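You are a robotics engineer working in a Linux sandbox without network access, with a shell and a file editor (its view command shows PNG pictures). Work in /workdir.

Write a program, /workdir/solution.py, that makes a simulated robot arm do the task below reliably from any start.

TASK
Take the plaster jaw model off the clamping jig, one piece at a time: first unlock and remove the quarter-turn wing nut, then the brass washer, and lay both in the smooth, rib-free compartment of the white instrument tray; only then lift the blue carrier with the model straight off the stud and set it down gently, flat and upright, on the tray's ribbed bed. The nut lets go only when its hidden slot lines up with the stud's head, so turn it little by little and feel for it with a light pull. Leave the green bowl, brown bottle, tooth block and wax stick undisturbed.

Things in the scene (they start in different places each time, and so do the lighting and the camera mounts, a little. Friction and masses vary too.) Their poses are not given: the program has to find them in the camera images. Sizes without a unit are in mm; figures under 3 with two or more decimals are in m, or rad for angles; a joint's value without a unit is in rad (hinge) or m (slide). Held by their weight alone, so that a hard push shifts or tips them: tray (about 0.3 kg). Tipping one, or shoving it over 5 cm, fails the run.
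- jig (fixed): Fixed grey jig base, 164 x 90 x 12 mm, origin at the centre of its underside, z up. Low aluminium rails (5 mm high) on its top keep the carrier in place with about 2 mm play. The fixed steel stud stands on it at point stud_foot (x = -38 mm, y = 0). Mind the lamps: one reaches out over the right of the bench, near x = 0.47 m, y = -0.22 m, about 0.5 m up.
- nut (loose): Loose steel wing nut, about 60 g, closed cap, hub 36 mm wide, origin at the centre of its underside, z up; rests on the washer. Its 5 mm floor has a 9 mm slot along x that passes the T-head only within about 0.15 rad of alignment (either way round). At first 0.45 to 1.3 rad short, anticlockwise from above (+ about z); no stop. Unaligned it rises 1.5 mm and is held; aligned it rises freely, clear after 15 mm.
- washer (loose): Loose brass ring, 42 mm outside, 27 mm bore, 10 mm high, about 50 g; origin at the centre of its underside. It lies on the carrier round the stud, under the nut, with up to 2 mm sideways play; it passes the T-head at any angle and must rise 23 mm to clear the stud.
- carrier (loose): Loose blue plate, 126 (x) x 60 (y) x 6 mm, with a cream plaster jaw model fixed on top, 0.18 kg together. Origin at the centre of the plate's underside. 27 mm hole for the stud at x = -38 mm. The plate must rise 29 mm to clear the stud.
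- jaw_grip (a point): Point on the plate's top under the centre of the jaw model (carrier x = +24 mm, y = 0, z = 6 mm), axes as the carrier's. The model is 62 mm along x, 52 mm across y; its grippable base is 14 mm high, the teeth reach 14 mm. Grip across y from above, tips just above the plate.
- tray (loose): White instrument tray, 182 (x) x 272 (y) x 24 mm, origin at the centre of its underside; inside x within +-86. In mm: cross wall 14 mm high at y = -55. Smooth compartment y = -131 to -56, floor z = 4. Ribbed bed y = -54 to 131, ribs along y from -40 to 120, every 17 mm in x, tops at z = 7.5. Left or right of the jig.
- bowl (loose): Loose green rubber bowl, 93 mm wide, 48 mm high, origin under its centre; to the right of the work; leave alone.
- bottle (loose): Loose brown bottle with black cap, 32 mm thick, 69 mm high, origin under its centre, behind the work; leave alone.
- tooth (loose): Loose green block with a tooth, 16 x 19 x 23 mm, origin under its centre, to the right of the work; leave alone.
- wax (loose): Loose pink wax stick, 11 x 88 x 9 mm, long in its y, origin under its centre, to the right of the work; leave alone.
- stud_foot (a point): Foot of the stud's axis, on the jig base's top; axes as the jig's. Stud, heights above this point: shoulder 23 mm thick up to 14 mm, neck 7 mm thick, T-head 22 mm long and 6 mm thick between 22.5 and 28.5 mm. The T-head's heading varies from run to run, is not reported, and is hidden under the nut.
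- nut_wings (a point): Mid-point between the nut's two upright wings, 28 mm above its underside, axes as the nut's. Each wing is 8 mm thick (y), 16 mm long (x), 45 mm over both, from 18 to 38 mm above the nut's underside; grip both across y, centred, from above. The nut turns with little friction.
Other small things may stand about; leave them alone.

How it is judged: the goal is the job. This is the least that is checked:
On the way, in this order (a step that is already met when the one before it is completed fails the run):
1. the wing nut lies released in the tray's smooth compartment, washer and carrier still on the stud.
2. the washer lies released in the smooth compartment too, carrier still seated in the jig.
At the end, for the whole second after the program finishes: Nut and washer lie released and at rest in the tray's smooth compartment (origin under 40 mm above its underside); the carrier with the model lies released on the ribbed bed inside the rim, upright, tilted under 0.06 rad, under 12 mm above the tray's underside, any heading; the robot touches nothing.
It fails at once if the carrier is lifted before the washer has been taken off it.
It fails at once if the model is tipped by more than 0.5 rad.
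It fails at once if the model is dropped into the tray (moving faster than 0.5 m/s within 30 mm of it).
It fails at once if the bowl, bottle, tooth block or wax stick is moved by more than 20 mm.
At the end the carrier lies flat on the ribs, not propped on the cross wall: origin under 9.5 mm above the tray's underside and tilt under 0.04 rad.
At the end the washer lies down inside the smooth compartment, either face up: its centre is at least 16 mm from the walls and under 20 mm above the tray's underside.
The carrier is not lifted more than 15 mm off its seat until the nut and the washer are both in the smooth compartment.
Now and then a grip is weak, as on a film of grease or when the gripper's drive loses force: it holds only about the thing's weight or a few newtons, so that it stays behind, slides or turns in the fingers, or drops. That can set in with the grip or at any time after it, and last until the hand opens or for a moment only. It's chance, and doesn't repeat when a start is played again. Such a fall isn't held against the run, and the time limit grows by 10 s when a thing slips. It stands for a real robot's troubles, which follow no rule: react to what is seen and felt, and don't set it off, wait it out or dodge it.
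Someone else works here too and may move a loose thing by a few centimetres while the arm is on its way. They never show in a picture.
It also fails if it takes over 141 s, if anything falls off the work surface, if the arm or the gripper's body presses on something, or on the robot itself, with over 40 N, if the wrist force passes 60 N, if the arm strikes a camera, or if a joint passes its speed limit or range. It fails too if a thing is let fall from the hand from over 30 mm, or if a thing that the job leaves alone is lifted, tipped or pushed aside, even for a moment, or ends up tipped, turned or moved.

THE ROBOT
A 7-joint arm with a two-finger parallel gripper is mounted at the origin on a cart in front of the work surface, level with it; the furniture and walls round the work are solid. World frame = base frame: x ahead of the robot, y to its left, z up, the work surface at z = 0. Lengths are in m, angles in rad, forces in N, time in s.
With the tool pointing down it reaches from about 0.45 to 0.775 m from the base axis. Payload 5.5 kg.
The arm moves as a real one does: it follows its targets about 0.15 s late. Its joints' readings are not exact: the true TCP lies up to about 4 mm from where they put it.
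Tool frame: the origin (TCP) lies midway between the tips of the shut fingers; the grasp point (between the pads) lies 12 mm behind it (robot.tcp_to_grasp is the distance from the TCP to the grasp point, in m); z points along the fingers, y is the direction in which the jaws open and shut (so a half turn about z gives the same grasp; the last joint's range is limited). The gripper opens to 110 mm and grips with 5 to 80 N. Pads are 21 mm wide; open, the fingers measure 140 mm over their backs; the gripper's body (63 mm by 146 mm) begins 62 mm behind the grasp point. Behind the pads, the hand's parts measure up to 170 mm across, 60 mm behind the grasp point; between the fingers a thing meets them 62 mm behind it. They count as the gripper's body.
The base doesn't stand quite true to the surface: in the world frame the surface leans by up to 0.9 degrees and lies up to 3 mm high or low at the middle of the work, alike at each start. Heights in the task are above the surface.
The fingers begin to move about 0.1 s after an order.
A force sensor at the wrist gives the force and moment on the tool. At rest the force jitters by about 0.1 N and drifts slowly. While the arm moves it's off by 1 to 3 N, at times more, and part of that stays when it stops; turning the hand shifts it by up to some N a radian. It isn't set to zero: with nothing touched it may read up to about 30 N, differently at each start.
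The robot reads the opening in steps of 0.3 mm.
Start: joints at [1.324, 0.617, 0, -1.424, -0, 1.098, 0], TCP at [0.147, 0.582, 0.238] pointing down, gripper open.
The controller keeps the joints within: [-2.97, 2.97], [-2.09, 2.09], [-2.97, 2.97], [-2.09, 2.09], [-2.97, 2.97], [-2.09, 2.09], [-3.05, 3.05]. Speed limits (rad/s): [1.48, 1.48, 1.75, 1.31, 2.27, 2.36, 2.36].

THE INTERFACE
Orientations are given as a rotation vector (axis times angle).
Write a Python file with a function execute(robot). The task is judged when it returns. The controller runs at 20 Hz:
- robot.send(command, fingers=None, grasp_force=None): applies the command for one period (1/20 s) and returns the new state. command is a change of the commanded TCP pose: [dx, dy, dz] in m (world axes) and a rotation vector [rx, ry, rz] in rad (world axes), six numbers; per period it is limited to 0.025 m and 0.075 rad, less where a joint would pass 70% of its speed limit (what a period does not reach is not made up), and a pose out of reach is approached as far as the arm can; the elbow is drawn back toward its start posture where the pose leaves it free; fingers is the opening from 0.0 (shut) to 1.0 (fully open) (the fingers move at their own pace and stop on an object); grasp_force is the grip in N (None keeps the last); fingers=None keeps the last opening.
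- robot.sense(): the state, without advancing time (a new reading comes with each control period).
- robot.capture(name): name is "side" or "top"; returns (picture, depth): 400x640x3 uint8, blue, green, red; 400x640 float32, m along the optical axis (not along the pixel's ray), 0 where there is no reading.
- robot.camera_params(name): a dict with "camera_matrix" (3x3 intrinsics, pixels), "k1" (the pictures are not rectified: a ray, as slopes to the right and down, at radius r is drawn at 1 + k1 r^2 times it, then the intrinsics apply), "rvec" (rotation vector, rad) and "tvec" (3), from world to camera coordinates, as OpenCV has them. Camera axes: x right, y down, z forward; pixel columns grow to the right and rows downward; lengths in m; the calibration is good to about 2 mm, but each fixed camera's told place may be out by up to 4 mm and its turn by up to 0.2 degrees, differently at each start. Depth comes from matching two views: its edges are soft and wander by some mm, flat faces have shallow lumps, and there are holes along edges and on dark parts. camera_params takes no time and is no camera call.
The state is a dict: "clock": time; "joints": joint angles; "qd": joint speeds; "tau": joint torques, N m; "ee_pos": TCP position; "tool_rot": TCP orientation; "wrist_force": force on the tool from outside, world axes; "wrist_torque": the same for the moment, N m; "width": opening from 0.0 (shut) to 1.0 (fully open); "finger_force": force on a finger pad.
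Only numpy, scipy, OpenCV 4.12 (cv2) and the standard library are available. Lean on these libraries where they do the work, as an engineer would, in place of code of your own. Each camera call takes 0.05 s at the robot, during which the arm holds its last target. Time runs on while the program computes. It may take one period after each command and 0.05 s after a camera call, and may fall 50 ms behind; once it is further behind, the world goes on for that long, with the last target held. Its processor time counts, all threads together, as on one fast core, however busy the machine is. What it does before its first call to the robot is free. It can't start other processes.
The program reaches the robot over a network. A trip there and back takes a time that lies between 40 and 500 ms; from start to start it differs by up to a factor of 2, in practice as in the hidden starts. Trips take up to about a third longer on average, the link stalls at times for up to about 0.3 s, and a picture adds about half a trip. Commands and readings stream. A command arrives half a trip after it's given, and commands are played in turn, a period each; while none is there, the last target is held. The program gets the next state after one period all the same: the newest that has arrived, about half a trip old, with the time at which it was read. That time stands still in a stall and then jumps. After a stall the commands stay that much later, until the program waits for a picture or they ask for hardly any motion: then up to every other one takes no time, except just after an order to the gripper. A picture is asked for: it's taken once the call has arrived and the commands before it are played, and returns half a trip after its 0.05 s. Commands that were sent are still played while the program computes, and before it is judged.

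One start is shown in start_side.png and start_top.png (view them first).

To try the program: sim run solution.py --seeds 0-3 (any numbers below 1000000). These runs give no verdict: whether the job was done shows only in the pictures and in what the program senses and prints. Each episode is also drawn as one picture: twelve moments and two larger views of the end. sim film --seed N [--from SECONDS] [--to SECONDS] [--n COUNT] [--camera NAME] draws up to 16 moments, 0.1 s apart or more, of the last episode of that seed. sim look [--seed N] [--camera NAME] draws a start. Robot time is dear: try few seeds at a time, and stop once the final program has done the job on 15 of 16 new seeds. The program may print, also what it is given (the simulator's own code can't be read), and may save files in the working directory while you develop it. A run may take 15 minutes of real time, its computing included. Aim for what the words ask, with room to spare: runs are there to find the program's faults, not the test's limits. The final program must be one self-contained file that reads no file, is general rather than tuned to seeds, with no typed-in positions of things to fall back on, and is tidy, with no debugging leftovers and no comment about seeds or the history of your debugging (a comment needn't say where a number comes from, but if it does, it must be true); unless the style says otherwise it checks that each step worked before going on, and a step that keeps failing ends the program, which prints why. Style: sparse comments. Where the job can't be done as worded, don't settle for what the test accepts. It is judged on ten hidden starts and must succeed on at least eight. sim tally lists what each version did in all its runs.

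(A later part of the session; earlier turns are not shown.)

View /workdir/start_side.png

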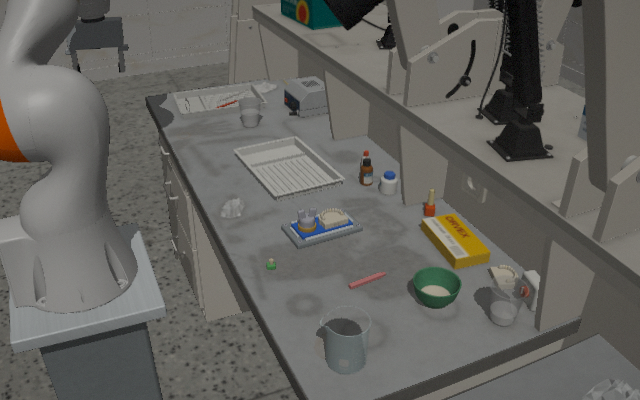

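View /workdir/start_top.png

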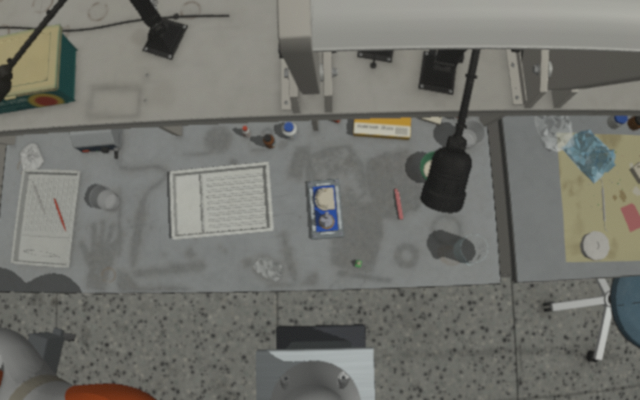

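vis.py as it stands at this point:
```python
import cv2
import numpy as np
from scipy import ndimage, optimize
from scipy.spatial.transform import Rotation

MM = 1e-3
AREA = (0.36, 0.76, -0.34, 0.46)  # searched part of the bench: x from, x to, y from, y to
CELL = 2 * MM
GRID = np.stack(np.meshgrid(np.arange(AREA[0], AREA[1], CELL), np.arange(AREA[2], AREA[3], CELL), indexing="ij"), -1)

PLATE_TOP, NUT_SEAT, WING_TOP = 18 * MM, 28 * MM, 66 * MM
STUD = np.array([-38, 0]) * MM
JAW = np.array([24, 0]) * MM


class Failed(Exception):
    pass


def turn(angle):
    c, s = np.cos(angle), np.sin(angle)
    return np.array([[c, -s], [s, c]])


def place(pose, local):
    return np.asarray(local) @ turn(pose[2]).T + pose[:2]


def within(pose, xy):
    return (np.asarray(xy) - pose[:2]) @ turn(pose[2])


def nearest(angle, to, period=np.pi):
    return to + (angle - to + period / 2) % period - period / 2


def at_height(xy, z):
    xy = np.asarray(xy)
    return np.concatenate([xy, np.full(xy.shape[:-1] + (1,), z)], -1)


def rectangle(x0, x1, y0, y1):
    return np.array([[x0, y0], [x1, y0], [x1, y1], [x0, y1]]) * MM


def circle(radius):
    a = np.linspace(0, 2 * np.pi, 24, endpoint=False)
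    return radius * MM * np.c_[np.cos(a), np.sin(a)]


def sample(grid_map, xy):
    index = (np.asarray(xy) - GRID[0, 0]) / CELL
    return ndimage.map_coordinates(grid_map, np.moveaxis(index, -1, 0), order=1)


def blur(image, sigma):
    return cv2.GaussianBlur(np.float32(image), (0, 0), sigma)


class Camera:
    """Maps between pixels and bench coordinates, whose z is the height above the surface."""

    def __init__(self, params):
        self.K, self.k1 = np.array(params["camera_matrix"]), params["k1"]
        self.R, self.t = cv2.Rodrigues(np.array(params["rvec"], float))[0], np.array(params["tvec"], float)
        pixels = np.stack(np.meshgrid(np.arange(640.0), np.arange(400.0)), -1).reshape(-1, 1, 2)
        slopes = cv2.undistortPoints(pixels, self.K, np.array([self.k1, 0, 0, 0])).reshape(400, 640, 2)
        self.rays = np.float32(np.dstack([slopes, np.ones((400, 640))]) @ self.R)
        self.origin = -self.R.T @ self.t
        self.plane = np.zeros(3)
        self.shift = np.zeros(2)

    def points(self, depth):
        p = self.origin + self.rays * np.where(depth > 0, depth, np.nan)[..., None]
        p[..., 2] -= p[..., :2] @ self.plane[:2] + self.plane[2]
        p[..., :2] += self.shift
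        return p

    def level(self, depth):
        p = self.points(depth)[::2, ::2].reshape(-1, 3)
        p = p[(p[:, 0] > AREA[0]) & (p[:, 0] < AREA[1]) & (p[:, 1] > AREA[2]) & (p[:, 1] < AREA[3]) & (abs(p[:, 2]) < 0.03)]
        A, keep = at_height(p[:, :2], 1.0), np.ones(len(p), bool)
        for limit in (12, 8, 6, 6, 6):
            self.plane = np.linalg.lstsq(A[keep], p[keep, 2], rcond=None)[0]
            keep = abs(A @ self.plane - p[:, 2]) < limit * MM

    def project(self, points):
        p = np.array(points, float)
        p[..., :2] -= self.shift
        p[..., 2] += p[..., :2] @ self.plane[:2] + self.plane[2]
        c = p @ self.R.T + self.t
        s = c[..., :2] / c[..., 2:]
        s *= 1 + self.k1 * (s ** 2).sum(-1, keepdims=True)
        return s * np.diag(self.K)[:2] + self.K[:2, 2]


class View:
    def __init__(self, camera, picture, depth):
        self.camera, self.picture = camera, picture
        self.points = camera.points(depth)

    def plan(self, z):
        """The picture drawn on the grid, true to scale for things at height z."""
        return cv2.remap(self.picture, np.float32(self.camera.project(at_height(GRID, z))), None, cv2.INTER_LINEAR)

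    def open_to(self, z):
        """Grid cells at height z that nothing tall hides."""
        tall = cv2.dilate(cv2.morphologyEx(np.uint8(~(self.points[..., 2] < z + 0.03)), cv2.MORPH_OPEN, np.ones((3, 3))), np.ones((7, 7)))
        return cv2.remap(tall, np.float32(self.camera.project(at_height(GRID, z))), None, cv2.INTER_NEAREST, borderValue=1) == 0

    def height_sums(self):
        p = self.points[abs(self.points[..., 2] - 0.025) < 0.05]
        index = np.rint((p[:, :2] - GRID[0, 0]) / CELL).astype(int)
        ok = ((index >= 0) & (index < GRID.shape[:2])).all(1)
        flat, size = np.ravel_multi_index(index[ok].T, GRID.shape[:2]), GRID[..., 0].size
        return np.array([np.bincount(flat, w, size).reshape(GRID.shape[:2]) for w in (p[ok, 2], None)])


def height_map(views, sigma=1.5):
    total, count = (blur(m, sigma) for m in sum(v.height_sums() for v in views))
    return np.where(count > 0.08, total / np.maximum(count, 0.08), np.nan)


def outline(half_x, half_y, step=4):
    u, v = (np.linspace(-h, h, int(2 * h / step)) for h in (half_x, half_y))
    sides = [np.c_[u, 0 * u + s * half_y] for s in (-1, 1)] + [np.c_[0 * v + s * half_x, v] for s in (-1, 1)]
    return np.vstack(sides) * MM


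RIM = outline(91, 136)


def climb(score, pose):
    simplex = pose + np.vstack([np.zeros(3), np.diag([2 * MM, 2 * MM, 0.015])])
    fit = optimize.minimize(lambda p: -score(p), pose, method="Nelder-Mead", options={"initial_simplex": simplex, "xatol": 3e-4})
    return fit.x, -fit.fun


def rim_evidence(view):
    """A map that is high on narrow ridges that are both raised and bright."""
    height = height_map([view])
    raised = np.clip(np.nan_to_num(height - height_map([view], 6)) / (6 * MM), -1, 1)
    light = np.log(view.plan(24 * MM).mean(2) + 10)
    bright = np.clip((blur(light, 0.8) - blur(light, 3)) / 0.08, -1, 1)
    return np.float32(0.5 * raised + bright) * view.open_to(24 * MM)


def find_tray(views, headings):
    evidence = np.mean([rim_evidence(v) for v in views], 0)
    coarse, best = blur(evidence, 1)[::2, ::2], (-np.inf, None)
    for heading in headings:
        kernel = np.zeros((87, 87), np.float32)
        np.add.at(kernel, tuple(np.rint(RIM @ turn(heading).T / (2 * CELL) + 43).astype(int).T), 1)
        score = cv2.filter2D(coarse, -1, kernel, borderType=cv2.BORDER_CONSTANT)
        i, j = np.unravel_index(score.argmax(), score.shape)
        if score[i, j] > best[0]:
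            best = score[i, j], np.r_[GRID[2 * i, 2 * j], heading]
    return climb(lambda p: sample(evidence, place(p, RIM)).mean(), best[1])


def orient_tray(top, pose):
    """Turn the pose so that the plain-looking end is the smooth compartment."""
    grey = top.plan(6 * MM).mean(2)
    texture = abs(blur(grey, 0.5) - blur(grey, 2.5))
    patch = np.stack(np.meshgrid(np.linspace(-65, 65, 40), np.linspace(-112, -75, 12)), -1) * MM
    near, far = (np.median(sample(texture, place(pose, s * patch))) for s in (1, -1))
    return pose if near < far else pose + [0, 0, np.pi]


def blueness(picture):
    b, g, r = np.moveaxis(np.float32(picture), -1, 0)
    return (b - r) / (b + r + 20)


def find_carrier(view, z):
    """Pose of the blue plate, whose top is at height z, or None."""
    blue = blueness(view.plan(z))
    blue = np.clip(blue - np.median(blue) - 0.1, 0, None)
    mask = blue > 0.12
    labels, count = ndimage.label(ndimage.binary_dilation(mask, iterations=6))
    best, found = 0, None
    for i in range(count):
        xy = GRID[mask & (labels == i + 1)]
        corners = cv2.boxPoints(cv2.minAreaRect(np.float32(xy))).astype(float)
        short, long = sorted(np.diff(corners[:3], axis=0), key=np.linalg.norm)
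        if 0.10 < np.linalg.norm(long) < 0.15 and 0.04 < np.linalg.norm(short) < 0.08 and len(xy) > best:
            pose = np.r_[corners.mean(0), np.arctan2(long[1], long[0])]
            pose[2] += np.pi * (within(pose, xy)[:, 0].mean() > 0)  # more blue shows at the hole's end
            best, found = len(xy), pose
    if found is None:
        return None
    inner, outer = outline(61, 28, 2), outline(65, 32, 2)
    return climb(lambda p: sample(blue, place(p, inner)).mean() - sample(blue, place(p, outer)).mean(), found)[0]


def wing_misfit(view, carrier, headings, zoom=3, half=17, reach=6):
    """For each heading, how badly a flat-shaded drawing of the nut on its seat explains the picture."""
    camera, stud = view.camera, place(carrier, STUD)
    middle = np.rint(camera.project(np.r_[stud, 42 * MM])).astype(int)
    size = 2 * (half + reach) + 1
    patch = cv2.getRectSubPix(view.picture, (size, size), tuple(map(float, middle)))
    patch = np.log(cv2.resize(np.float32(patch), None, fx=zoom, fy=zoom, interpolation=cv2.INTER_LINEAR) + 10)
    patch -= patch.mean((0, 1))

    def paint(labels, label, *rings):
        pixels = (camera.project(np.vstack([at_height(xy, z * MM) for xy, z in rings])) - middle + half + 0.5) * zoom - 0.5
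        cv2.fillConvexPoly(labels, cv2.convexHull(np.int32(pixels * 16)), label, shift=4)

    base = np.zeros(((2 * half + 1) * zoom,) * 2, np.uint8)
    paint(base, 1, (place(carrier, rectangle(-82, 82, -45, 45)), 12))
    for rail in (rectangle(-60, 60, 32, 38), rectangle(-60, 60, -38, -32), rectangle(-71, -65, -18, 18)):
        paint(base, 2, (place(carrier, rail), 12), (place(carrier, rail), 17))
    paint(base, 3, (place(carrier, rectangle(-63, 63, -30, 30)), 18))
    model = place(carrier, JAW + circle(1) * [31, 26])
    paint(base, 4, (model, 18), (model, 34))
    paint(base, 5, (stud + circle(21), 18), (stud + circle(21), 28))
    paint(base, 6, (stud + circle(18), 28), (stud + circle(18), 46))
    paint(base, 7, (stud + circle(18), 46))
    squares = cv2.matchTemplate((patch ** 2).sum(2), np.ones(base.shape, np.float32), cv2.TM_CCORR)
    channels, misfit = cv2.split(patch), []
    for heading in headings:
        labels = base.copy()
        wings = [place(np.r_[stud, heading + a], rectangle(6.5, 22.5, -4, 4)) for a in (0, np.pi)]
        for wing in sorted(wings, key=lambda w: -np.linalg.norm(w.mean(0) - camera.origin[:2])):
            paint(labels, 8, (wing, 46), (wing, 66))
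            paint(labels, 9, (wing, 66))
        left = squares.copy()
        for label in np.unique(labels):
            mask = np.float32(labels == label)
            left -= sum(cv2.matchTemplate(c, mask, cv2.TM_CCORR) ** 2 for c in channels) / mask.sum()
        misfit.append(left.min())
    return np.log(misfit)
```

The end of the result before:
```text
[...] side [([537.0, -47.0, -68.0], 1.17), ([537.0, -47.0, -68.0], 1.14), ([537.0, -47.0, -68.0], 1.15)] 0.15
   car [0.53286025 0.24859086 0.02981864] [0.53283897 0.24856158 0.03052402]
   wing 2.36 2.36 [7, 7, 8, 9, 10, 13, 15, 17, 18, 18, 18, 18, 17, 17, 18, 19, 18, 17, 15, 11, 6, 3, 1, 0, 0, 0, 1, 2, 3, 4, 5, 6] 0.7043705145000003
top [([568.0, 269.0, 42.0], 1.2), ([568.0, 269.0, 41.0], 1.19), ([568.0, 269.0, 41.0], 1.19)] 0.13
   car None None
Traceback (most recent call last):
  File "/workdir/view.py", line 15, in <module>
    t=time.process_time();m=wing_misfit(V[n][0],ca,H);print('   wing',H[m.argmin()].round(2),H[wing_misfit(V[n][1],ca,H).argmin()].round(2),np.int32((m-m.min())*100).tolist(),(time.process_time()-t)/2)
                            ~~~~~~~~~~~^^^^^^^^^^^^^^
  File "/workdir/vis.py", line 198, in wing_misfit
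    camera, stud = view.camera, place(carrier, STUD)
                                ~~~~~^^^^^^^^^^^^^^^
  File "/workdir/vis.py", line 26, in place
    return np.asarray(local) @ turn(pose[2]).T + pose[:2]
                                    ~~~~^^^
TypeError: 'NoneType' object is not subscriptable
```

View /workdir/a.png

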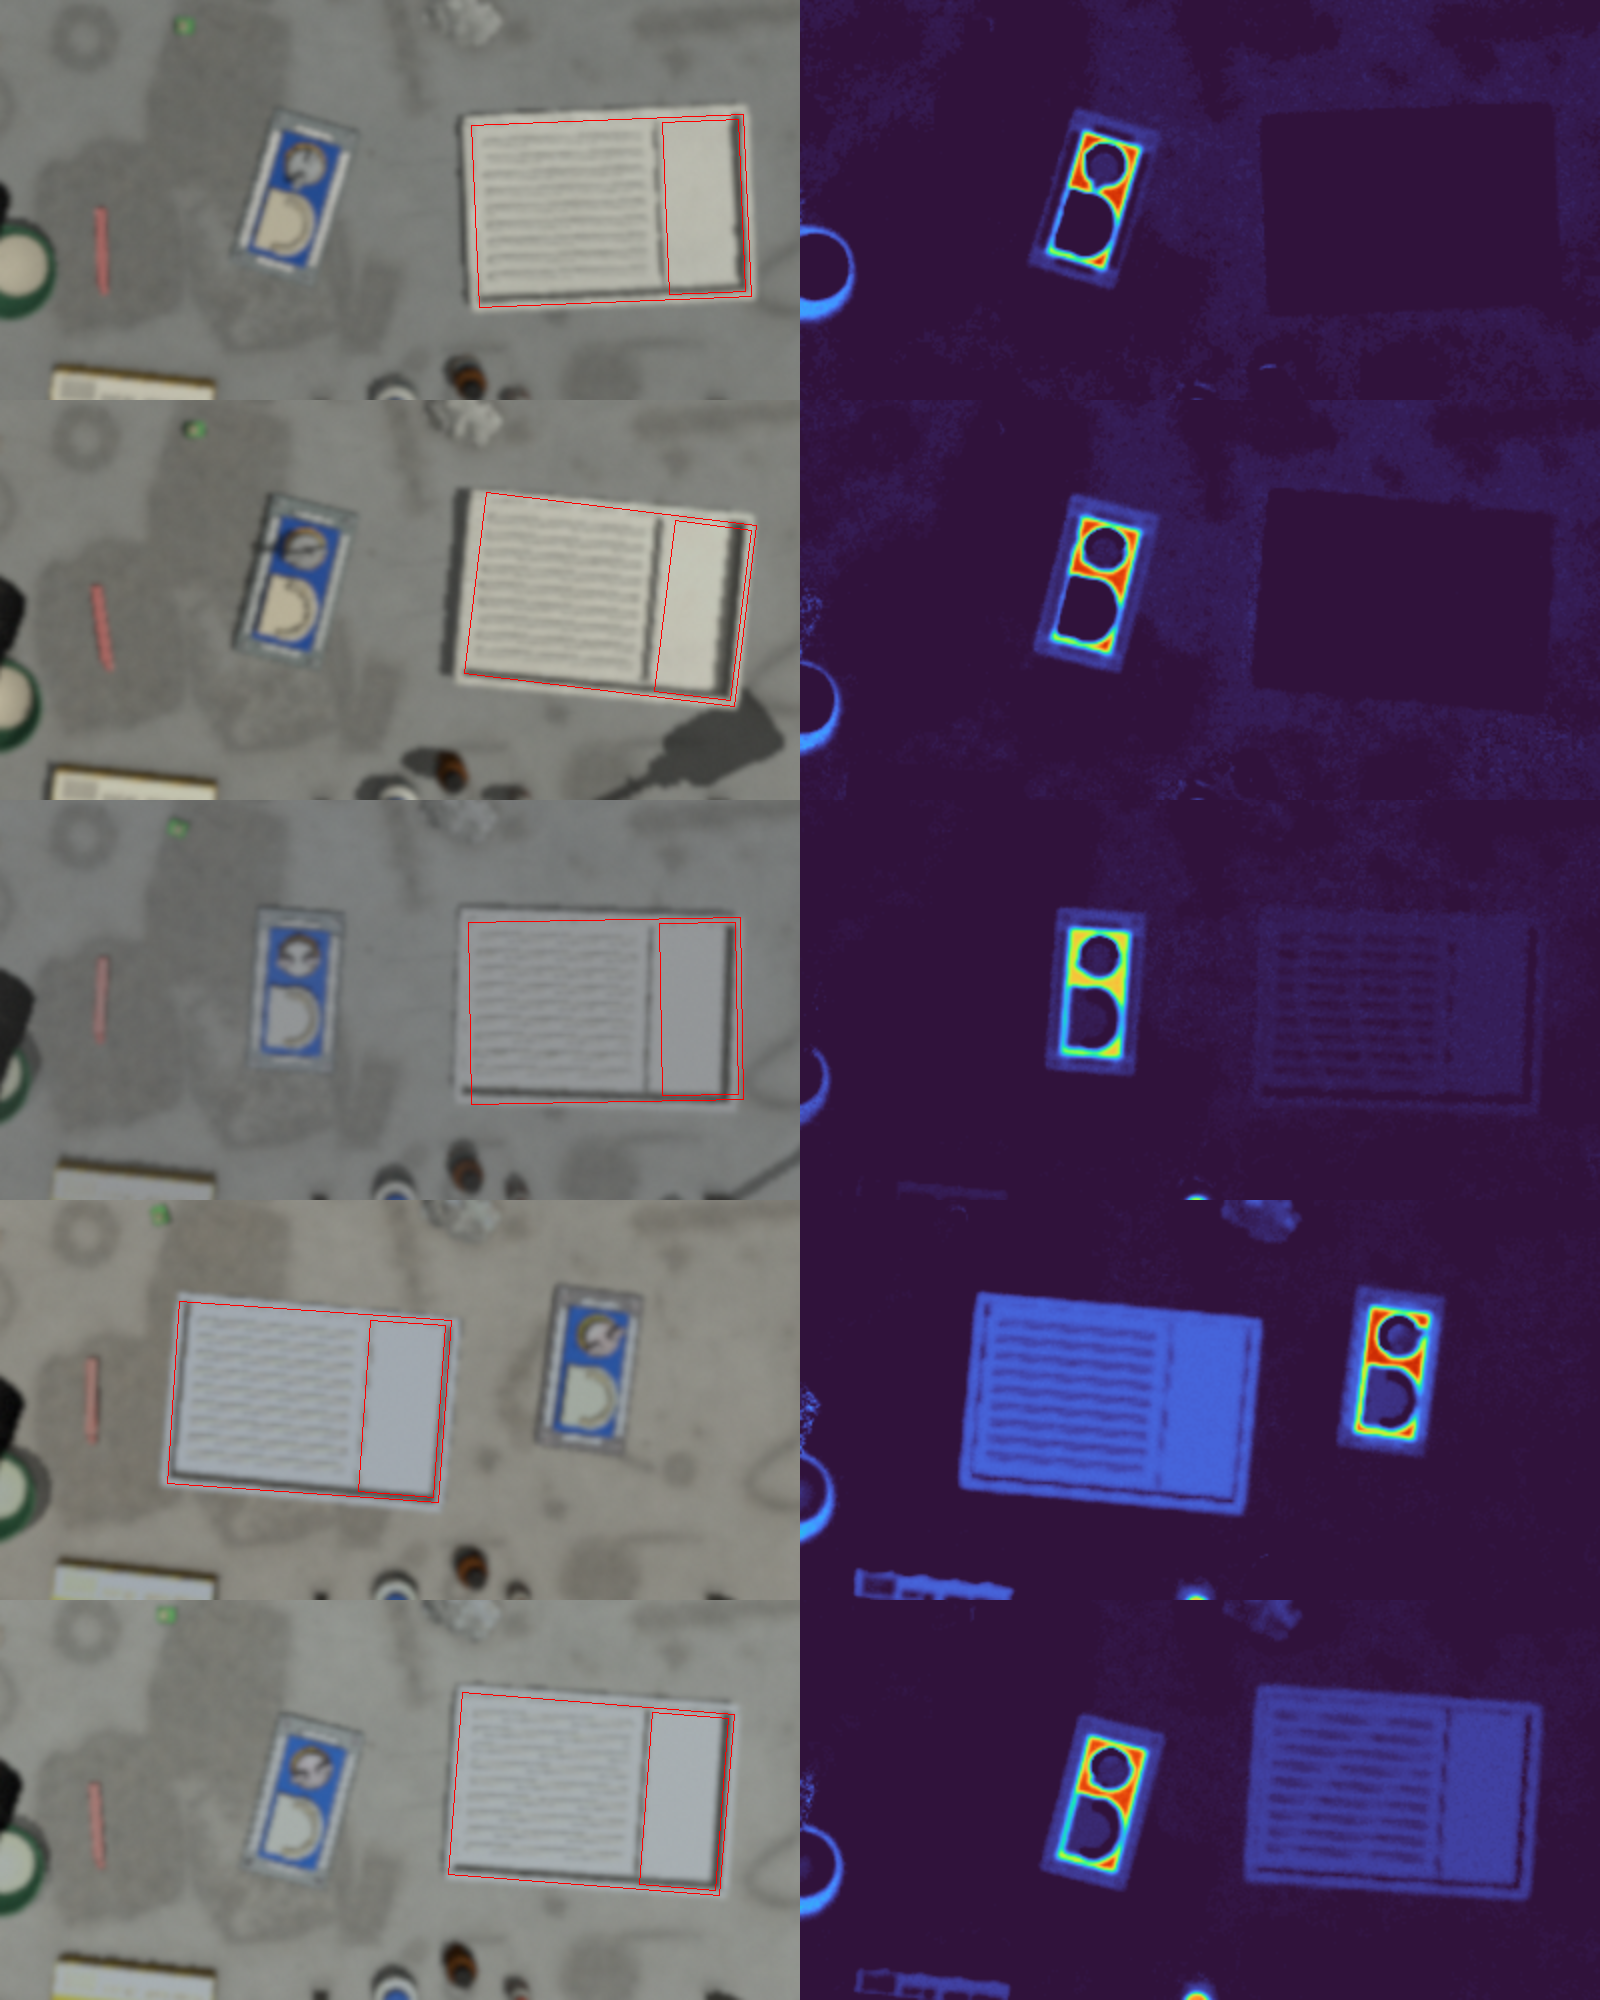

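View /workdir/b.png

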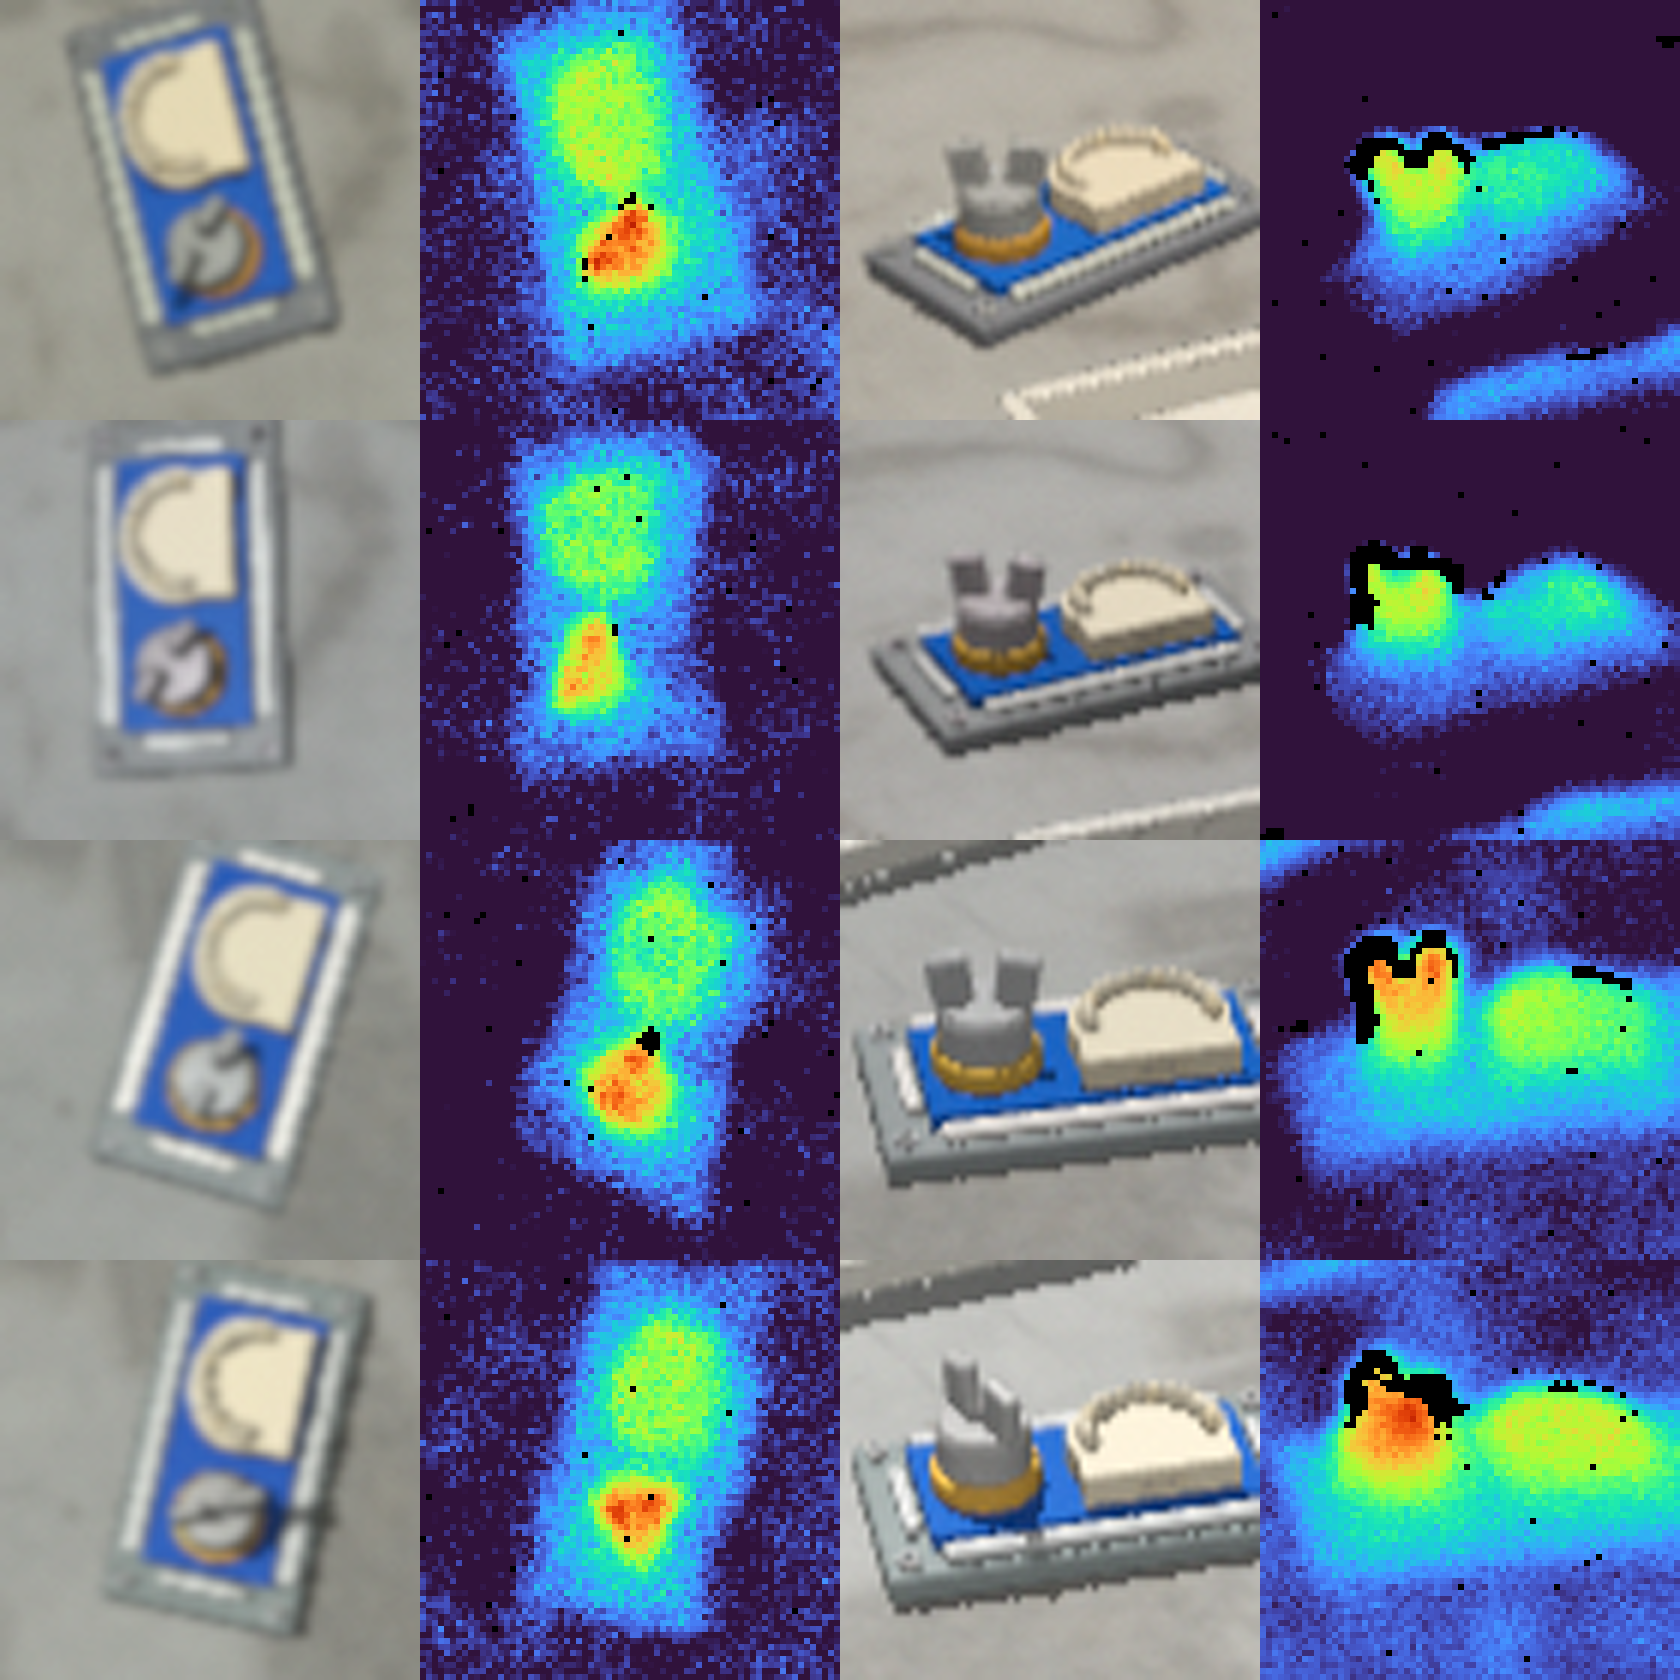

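```bash
cd /workdir; python3 - <<'E'
s=open('vis.py').read()
a,b=s.index('def find_tray'),s.index('def orient_tray')
s=s[:a]+'''def match(evidence, points, weights, headings):
    """The pose at which the weighted points gather the most evidence, and how much that is."""
    coarse, best = blur(evidence, 1)[::2, ::2], (-np.inf, None)
    half = int(np.linalg.norm(points, axis=1).max() / (2 * CELL)) + 1
    for heading in headings:
        kernel = np.zeros((2 * half + 1,) * 2, np.float32)
        np.add.at(kernel, tuple(np.rint(points @ turn(heading).T / (2 * CELL) + half).astype(int).T), weights)
        score = cv2.filter2D(coarse, -1, kernel, borderType=cv2.BORDER_CONSTANT)
        i, j = np.unravel_index(score.argmax(), score.shape)
        if score[i, j] > best[0]:
            best = score[i, j], np.r_[GRID[2 * i, 2 * j], heading]
    return climb(lambda p: (sample(evidence, place(p, points)) * weights).sum(), best[1])


def find_tray(views, headings):
    return match(np.mean([rim_evidence(v) for v in views], 0), RIM, 1 / len(RIM), headings)


'''+s[b:]
a,b=s.index('def find_carrier'),s.index('def wing_misfit')
s=s[:a]+'''def find_carrier(view, z):
    """Pose of the blue plate, whose top is at height z, or None."""
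    blue = blueness(view.plan(z))
    blue = np.clip(blue - np.median(blue) - 0.1, 0, 0.3)
    points = np.stack(np.meshgrid(np.arange(-72, 73, 2), np.arange(-39, 40, 2)), -1).reshape(-1, 2) * MM
    plate = (abs(points) < [63 * MM, 30 * MM]).all(1)
    model = np.linalg.norm((points - JAW) / [31, 26], axis=1) < MM
    weights = np.where(plate & ~model, 1.0, -1.0) * (np.linalg.norm(points - STUD, axis=1) > 21 * MM)
    pose, score = match(blue, points, weights / (weights > 0).sum(), np.arange(-np.pi, np.pi, 0.1))
    if score < 0.04:
        return None
    inner, outer = outline(61, 28, 2), outline(65, 32, 2)
    return climb(lambda p: sample(blue, place(p, inner)).mean() - sample(blue, place(p, outer)).mean(), pose)[0]


'''+s[b:]
open('vis.py','w').write(s)
E
python3 view.py
```

```text
top [([547.0, -21.0, -18.0], 1.34), ([547.0, -21.0, -18.0], 1.34), ([547.0, -21.0, -17.0], 1.35)] 0.13
   car [0.5394055  0.25616467 0.26805112] [0.53940491 0.25616786 0.26823711]
   wing 2.65 2.65 [4, 5, 7, 9, 10, 11, 12, 12, 12, 11, 11, 11, 11, 11, 11, 10, 9, 8, 7, 6, 5, 4, 3, 3, 2, 1, 0, 0, 0, 2, 2, 3] 0.7181048445000001
side [([555.0, -24.0, -3.0], 0.96), ([555.0, -26.0, -23.0], 0.97), ([555.0, -24.0, -11.0], 0.99)] 0.14
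   car [0.53792215 0.2545552  0.25174883] [0.53791998 0.25456072 0.25172531]
   wing 2.65 2.65 [3, 3, 3, 4, 5, 7, 8, 9, 10, 10, 9, 9, 9, 9, 9, 10, 10, 9, 9, 7, 5, 4, 2, 1, 0, 0, 0, 0, 0, 1, 1, 2] 0.71420485
top [([534.0, -51.0, -68.0], 1.01), ([534.0, -51.0, -68.0], 0.99), ([534.0, -51.0, -68.0], 1.04)] 0.13
   car [0.5339092  0.24993386 0.04507042] [0.53390537 0.24993933 0.04482197]
   wing 2.55 2.55 [9, 11, 13, 14, 15, 16, 16, 15, 15, 13, 12, 12, 13, 13, 13, 12, 12, 11, 10, 8, 7, 5, 4, 3, 2, 0, 0, 1, 2, 4, 6, 7] 0.6986469350000002
side [([537.0, -47.0, -68.0], 1.17), ([537.0, -47.0, -68.0], 1.14), ([537.0, -47.0, -68.0], 1.15)] 0.13
   car [0.53239302 0.24797849 0.03785509] [0.53236028 0.2479683  0.03837612]
   wing 2.36 2.36 [7, 7, 8, 9, 11, 13, 15, 17, 18, 18, 19, 18, 18, 18, 19, 19, 19, 17, 15, 11, 7, 3, 1, 0, 0, 0, 1, 2, 4, 5, 5, 6] 0.7002928495000003
top [([568.0, 269.0, 42.0], 1.2), ([568.0, 269.0, 41.0], 1.19), ([568.0, 269.0, 41.0], 1.19)] 0.13
   car [ 0.55929796 -0.04691973 -0.29701849] [ 0.55930461 -0.04691382 -0.29713634]
   wing 2.75 2.75 [8, 10, 11, 12, 13, 12, 12, 12, 11, 11, 10, 10, 10, 10, 9, 9, 10, 11, 11, 11, 11, 11, 10, 9, 7, 4, 2, 0, 0, 1, 3, 6] 0.7062021600000001
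side [([561.0, 267.0, 48.0], 0.98), ([561.0, 267.0, 47.0], 1.06), ([561.0, 267.0, 48.0], 0.85)] 0.13
   car [ 0.55993138 -0.04579975 -0.2990876 ] [ 0.55992858 -0.04578273 -0.29848007]
   wing 2.45 2.45 [6, 8, 11, 14, 17, 21, 23, 23, 23, 22, 20, 19, 19, 21, 22, 24, 24, 23, 21, 17, 12, 9, 5, 3, 1, 0, 0, 0, 1, 1, 2, 4] 0.6820910045000002
top [([559.0, 264.0, -89.0], 1.16), ([558.0, 263.0, -90.0], 1.18), ([559.0, 264.0, -89.0], 1.18)] 0.13
   car [ 0.54423386 -0.04462991 -0.24865219] [ 0.54423821 -0.04463884 -0.24862716]
   wing 1.77 1.77 [3, 3, 4, 4, 4, 4, 5, 5, 5, 4, 4, 3, 3, 3, 2, 2, 1, 0, 0, 0, 0, 0, 1, 2, 3, 3, 3, 3, 3, 3, 3, 3] 0.6936905250000001
side [([553.0, 264.0, -85.0], 1.07), ([553.0, 264.0, -83.0], 1.02), ([553.0, 264.0, -82.0], 1.08)] 0.13
   car [ 0.54517789 -0.0449919  -0.24857296] [ 0.54519064 -0.04500865 -0.24861882]
   wing 1.67 1.67 [19, 19, 19, 19, 19, 19, 20, 20, 21, 21, 21, 21, 20, 18, 14, 9, 2, 0, 1, 5, 11, 15, 18, 19, 20, 20, 20, 19, 19, 19, 19, 19] 0.6979642200000011
top [([570.0, 258.0, -31.0], 1.1), ([570.0, 258.0, -30.0], 1.14), ([570.0, 258.0, -33.0], 1.12)] 0.13
   car [ 0.55230394 -0.04587429 -0.07486231] [ 0.55230037 -0.04585582 -0.07481448]
   wing 1.57 1.57 [17, 18, 18, 19, 19, 18, 17, 16, 15, 13, 12, 10, 9, 7, 4, 2, 0, 0, 2, 6, 8, 11, 13, 15, 16, 18, 19, 18, 18, 18, 17, 17] 0.7001757294999997
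side [([573.0, 256.0, -34.0], 1.02), ([573.0, 256.0, -34.0], 0.97), ([573.0, 257.0, -35.0], 1.04)] 0.13
   car [ 0.55049547 -0.04428896 -0.08967697] [ 0.55055992 -0.04428467 -0.0902402 ]
   wing 1.57 1.57 [13, 13, 14, 14, 14, 14, 14, 14, 15, 16, 16, 16, 15, 12, 6, 0, 0, 2, 6, 9, 13, 16, 17, 17, 18, 16, 15, 14, 12, 12, 13, 13] 0.7121966949999994
top [([562.0, -31.0, -93.0], 1.04), ([562.0, -31.0, -93.0], 1.06), ([562.0, -31.0, -93.0], 1.04)] 0.13
   car [ 0.53207361  0.251345   -0.13057157] [ 0.53207148  0.25135142 -0.13068508]
   wing 2.06 2.06 [20, 20, 21, 21, 21, 21, 20, 19, 16, 15, 14, 13, 13, 13, 12, 12, 10, 7, 4, 2, 0, 0, 0, 3, 7, 9, 11, 13, 14, 15, 17, 19] 0.7039899194999997
side [([558.0, -35.0, -86.0], 1.15), ([558.0, -35.0, -88.0], 1.16), ([558.0, -35.0, -87.0], 1.17)] 0.13
   car [ 0.52931546  0.24516594 -0.13478696] [ 0.5292713   0.24516946 -0.13482775]
   wing 1.96 1.96 [19, 19, 18, 18, 19, 18, 19, 21, 21, 22, 23, 23, 23, 23, 24, 23, 21, 16, 10, 4, 0, 0, 2, 4, 8, 11, 14, 16, 17, 18, 19, 19] 0.6954897300000003
top [([552.0, 252.0, -69.0], 1.08), ([551.0, 252.0, -69.0], 1.07), ([552.0, 252.0, -69.0], 1.08)] 0.13
   car [ 0.56307635 -0.03896697 -0.25889107] [ 0.56309299 -0.03896805 -0.25901057]
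   wing 1.87 1.87 [13, 14, 14, 14, 14, 14, 13, 13, 12, 12, 11, 10, 9, 8, 7, 6, 5, 4, 1, 0, 0, 3, 6, 8, 9, 11, 13, 13, 14, 13, 13, 13] 0.6934608749999995
side [([550.0, 245.0, -67.0], 0.97), ([550.0, 244.0, -64.0], 0.96), ([550.0, 244.0, -66.0], 1.01)] 0.13
   car [ 0.56491899 -0.03862126 -0.26007478] [ 0.56491355 -0.03863786 -0.25996038]
   wing 1.77 1.77 [33, 33, 33, 32, 31, 31, 30, 30, 31, 31, 31, 31, 31, 31, 28, 24, 16, 4, 0, 1, 7, 16, 22, 27, 29, 31, 32, 33, 34, 33, 34, 34] 0.6747052999999994
top [([555.0, -27.0, 65.0], 1.28), ([555.0, -27.0, 66.0], 1.27), ([555.0, -27.0, 66.0], 1.27)] 0.13
   car [ 0.54165761  0.26532961 -0.163056  ] [ 0.54166055  0.26534725 -0.1630527 ]
   wing 1.28 1.28 [16, 17, 18, 19, 19, 18, 17, 15, 11, 8, 5, 3, 1, 0, 0, 1, 4, 6, 8, 10, 11, 12, 13, 13, 13, 12, 12, 12, 12, 14, 14, 15] 0.7347044300000007
side [([552.0, -30.0, 70.0], 1.17), ([552.0, -29.0, 69.0], 1.1), ([552.0, -29.0, 69.0], 1.12)] 0.13
   car [ 0.53946348  0.26386484 -0.17020814] [ 0.53946967  0.26382825 -0.16954377]
   wing 1.28 1.28 [6, 7, 8, 9, 10, 11, 13, 14, 15, 15, 13, 10, 4, 0, 3, 9, 12, 14, 15, 15, 13, 12, 11, 9, 7, 7, 6, 6, 6, 6, 6, 6] 0.6861755295000016
```

View /workdir/a.png

View /workdir/b.png

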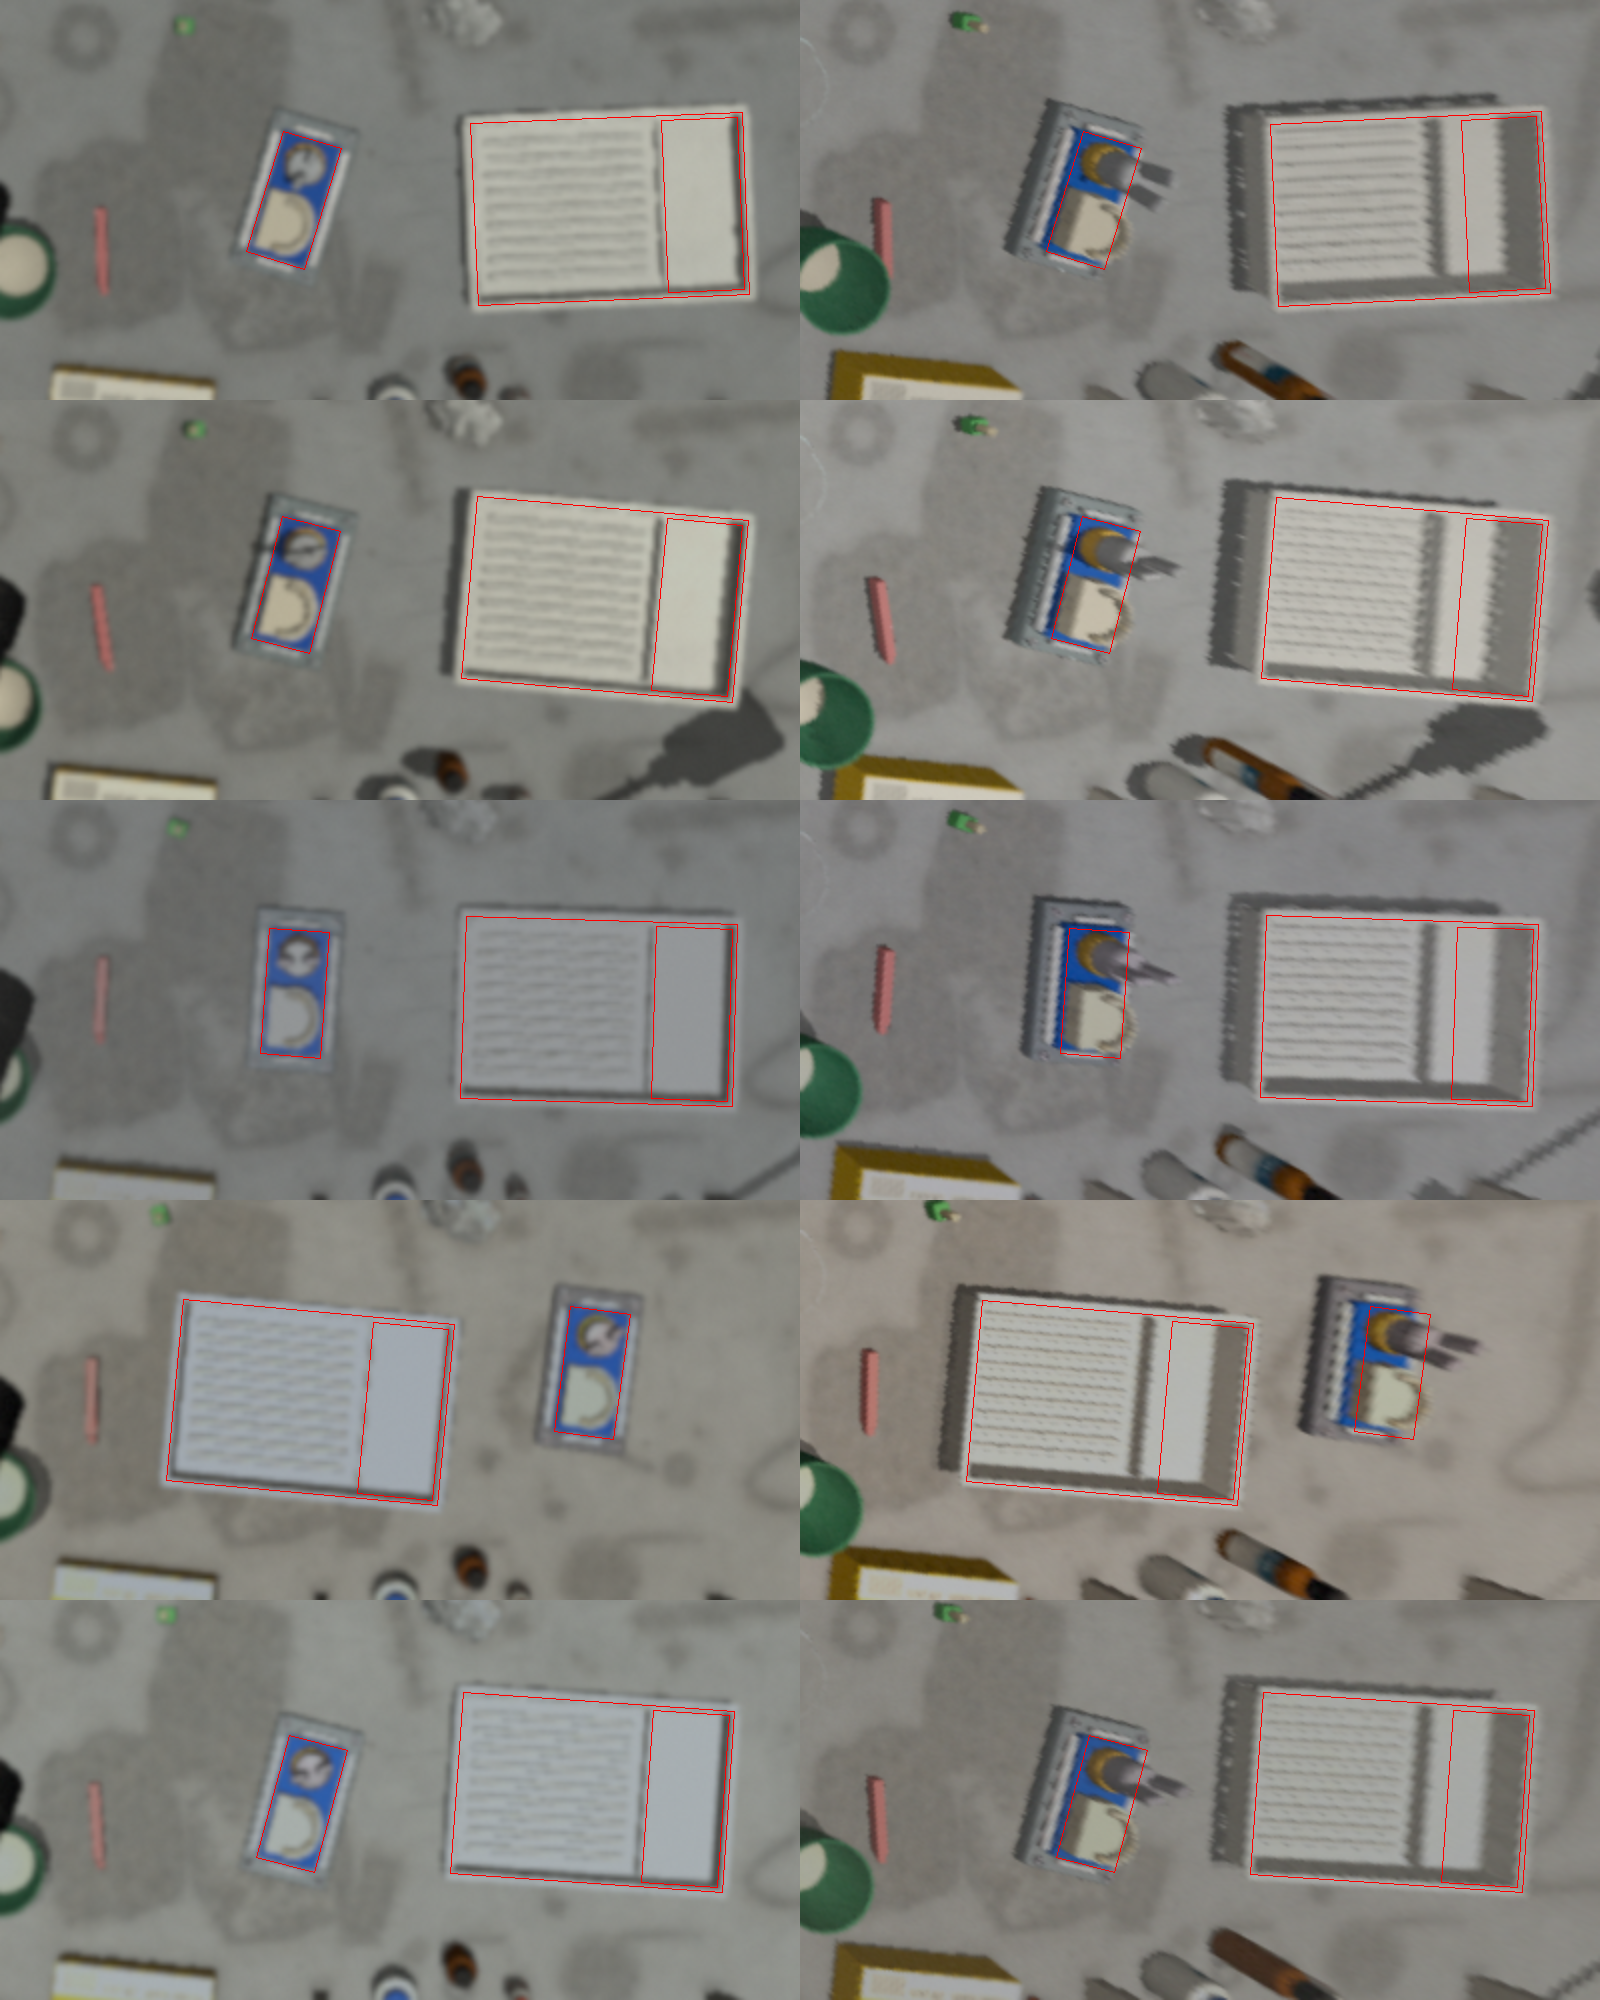

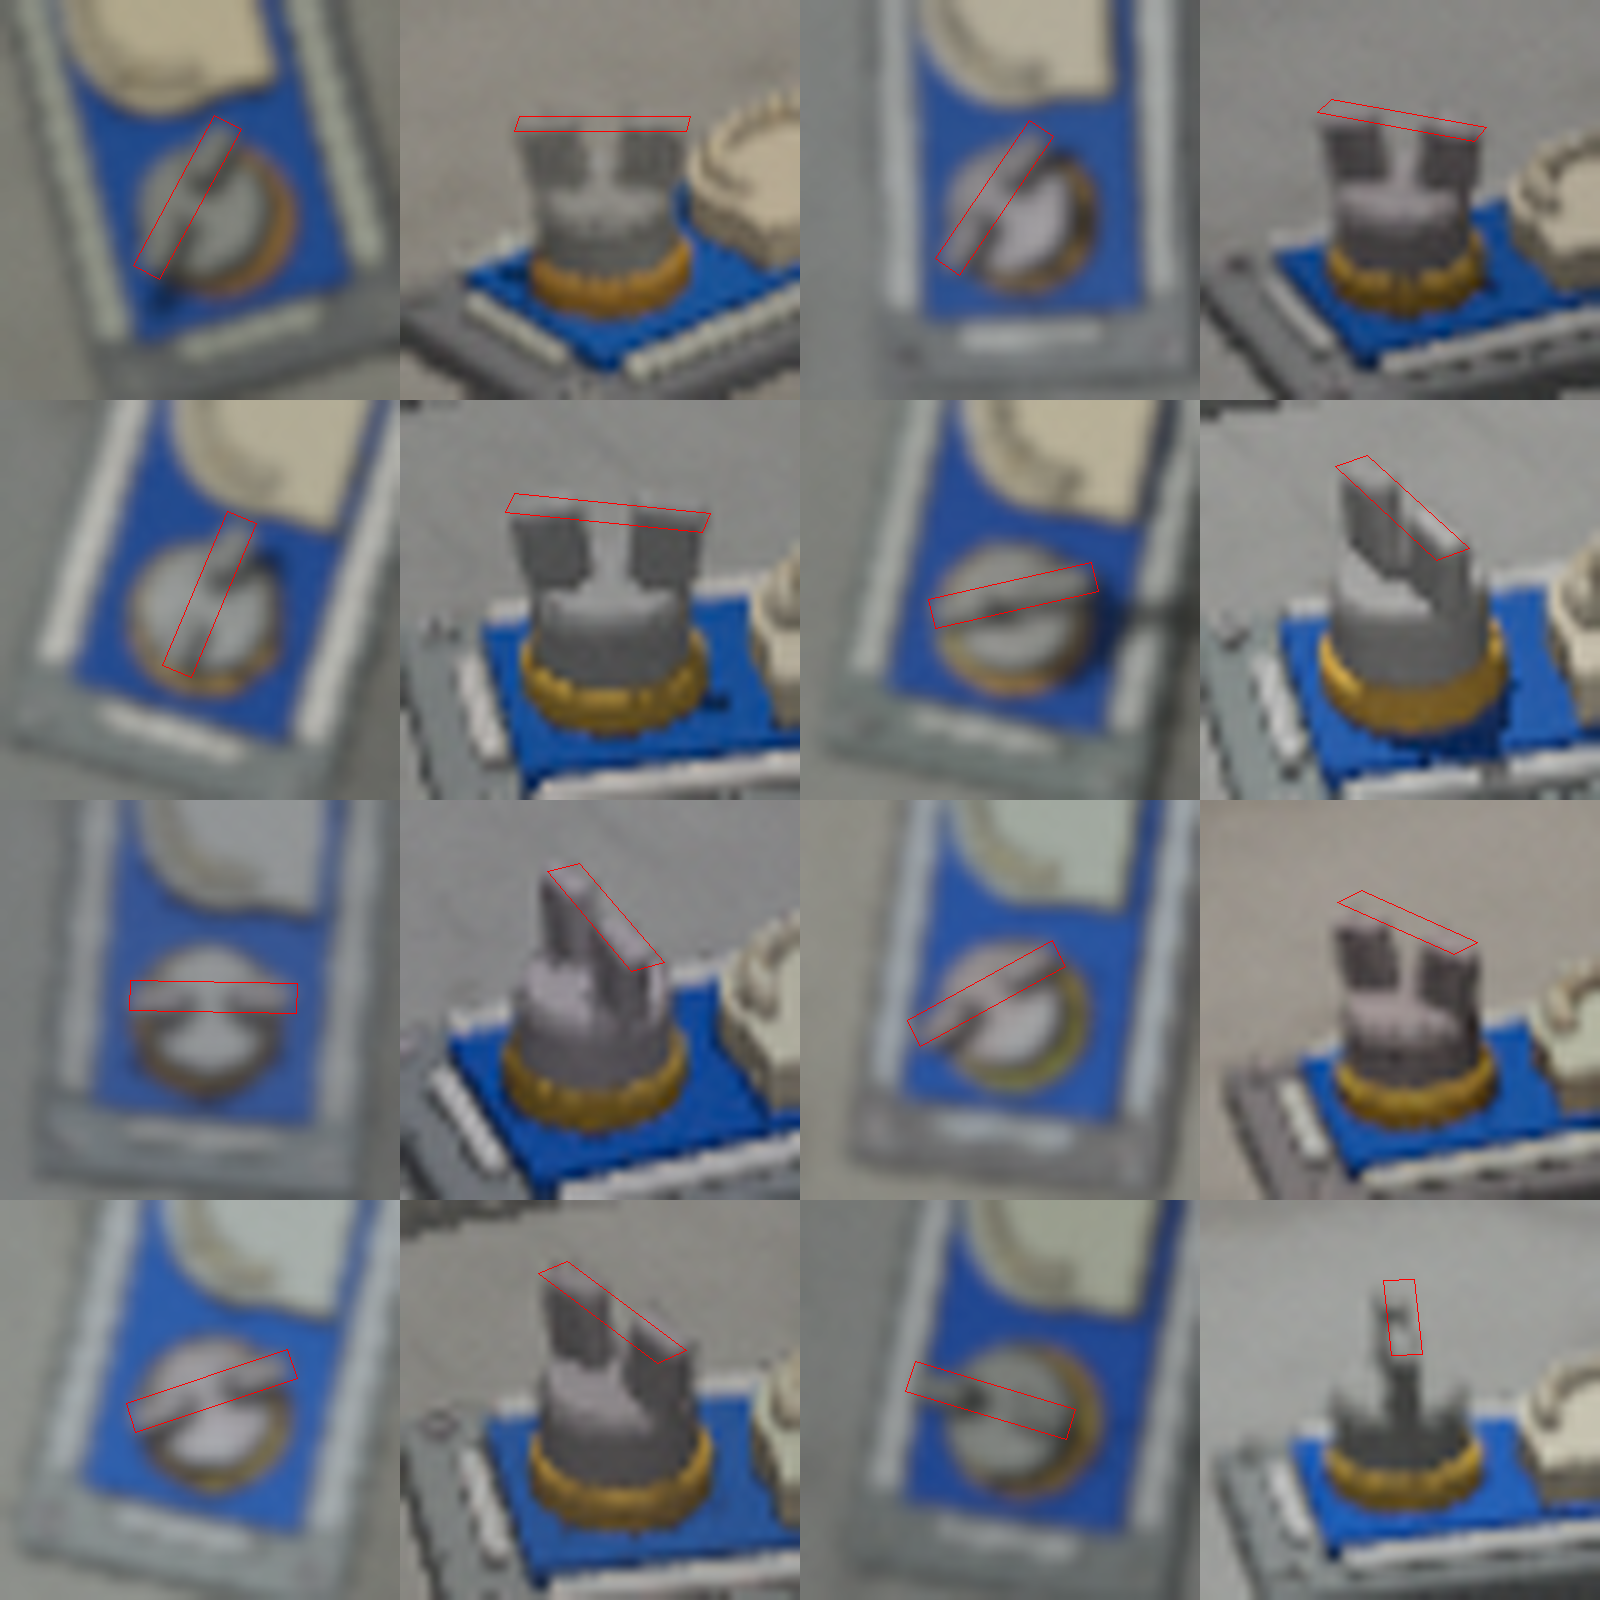

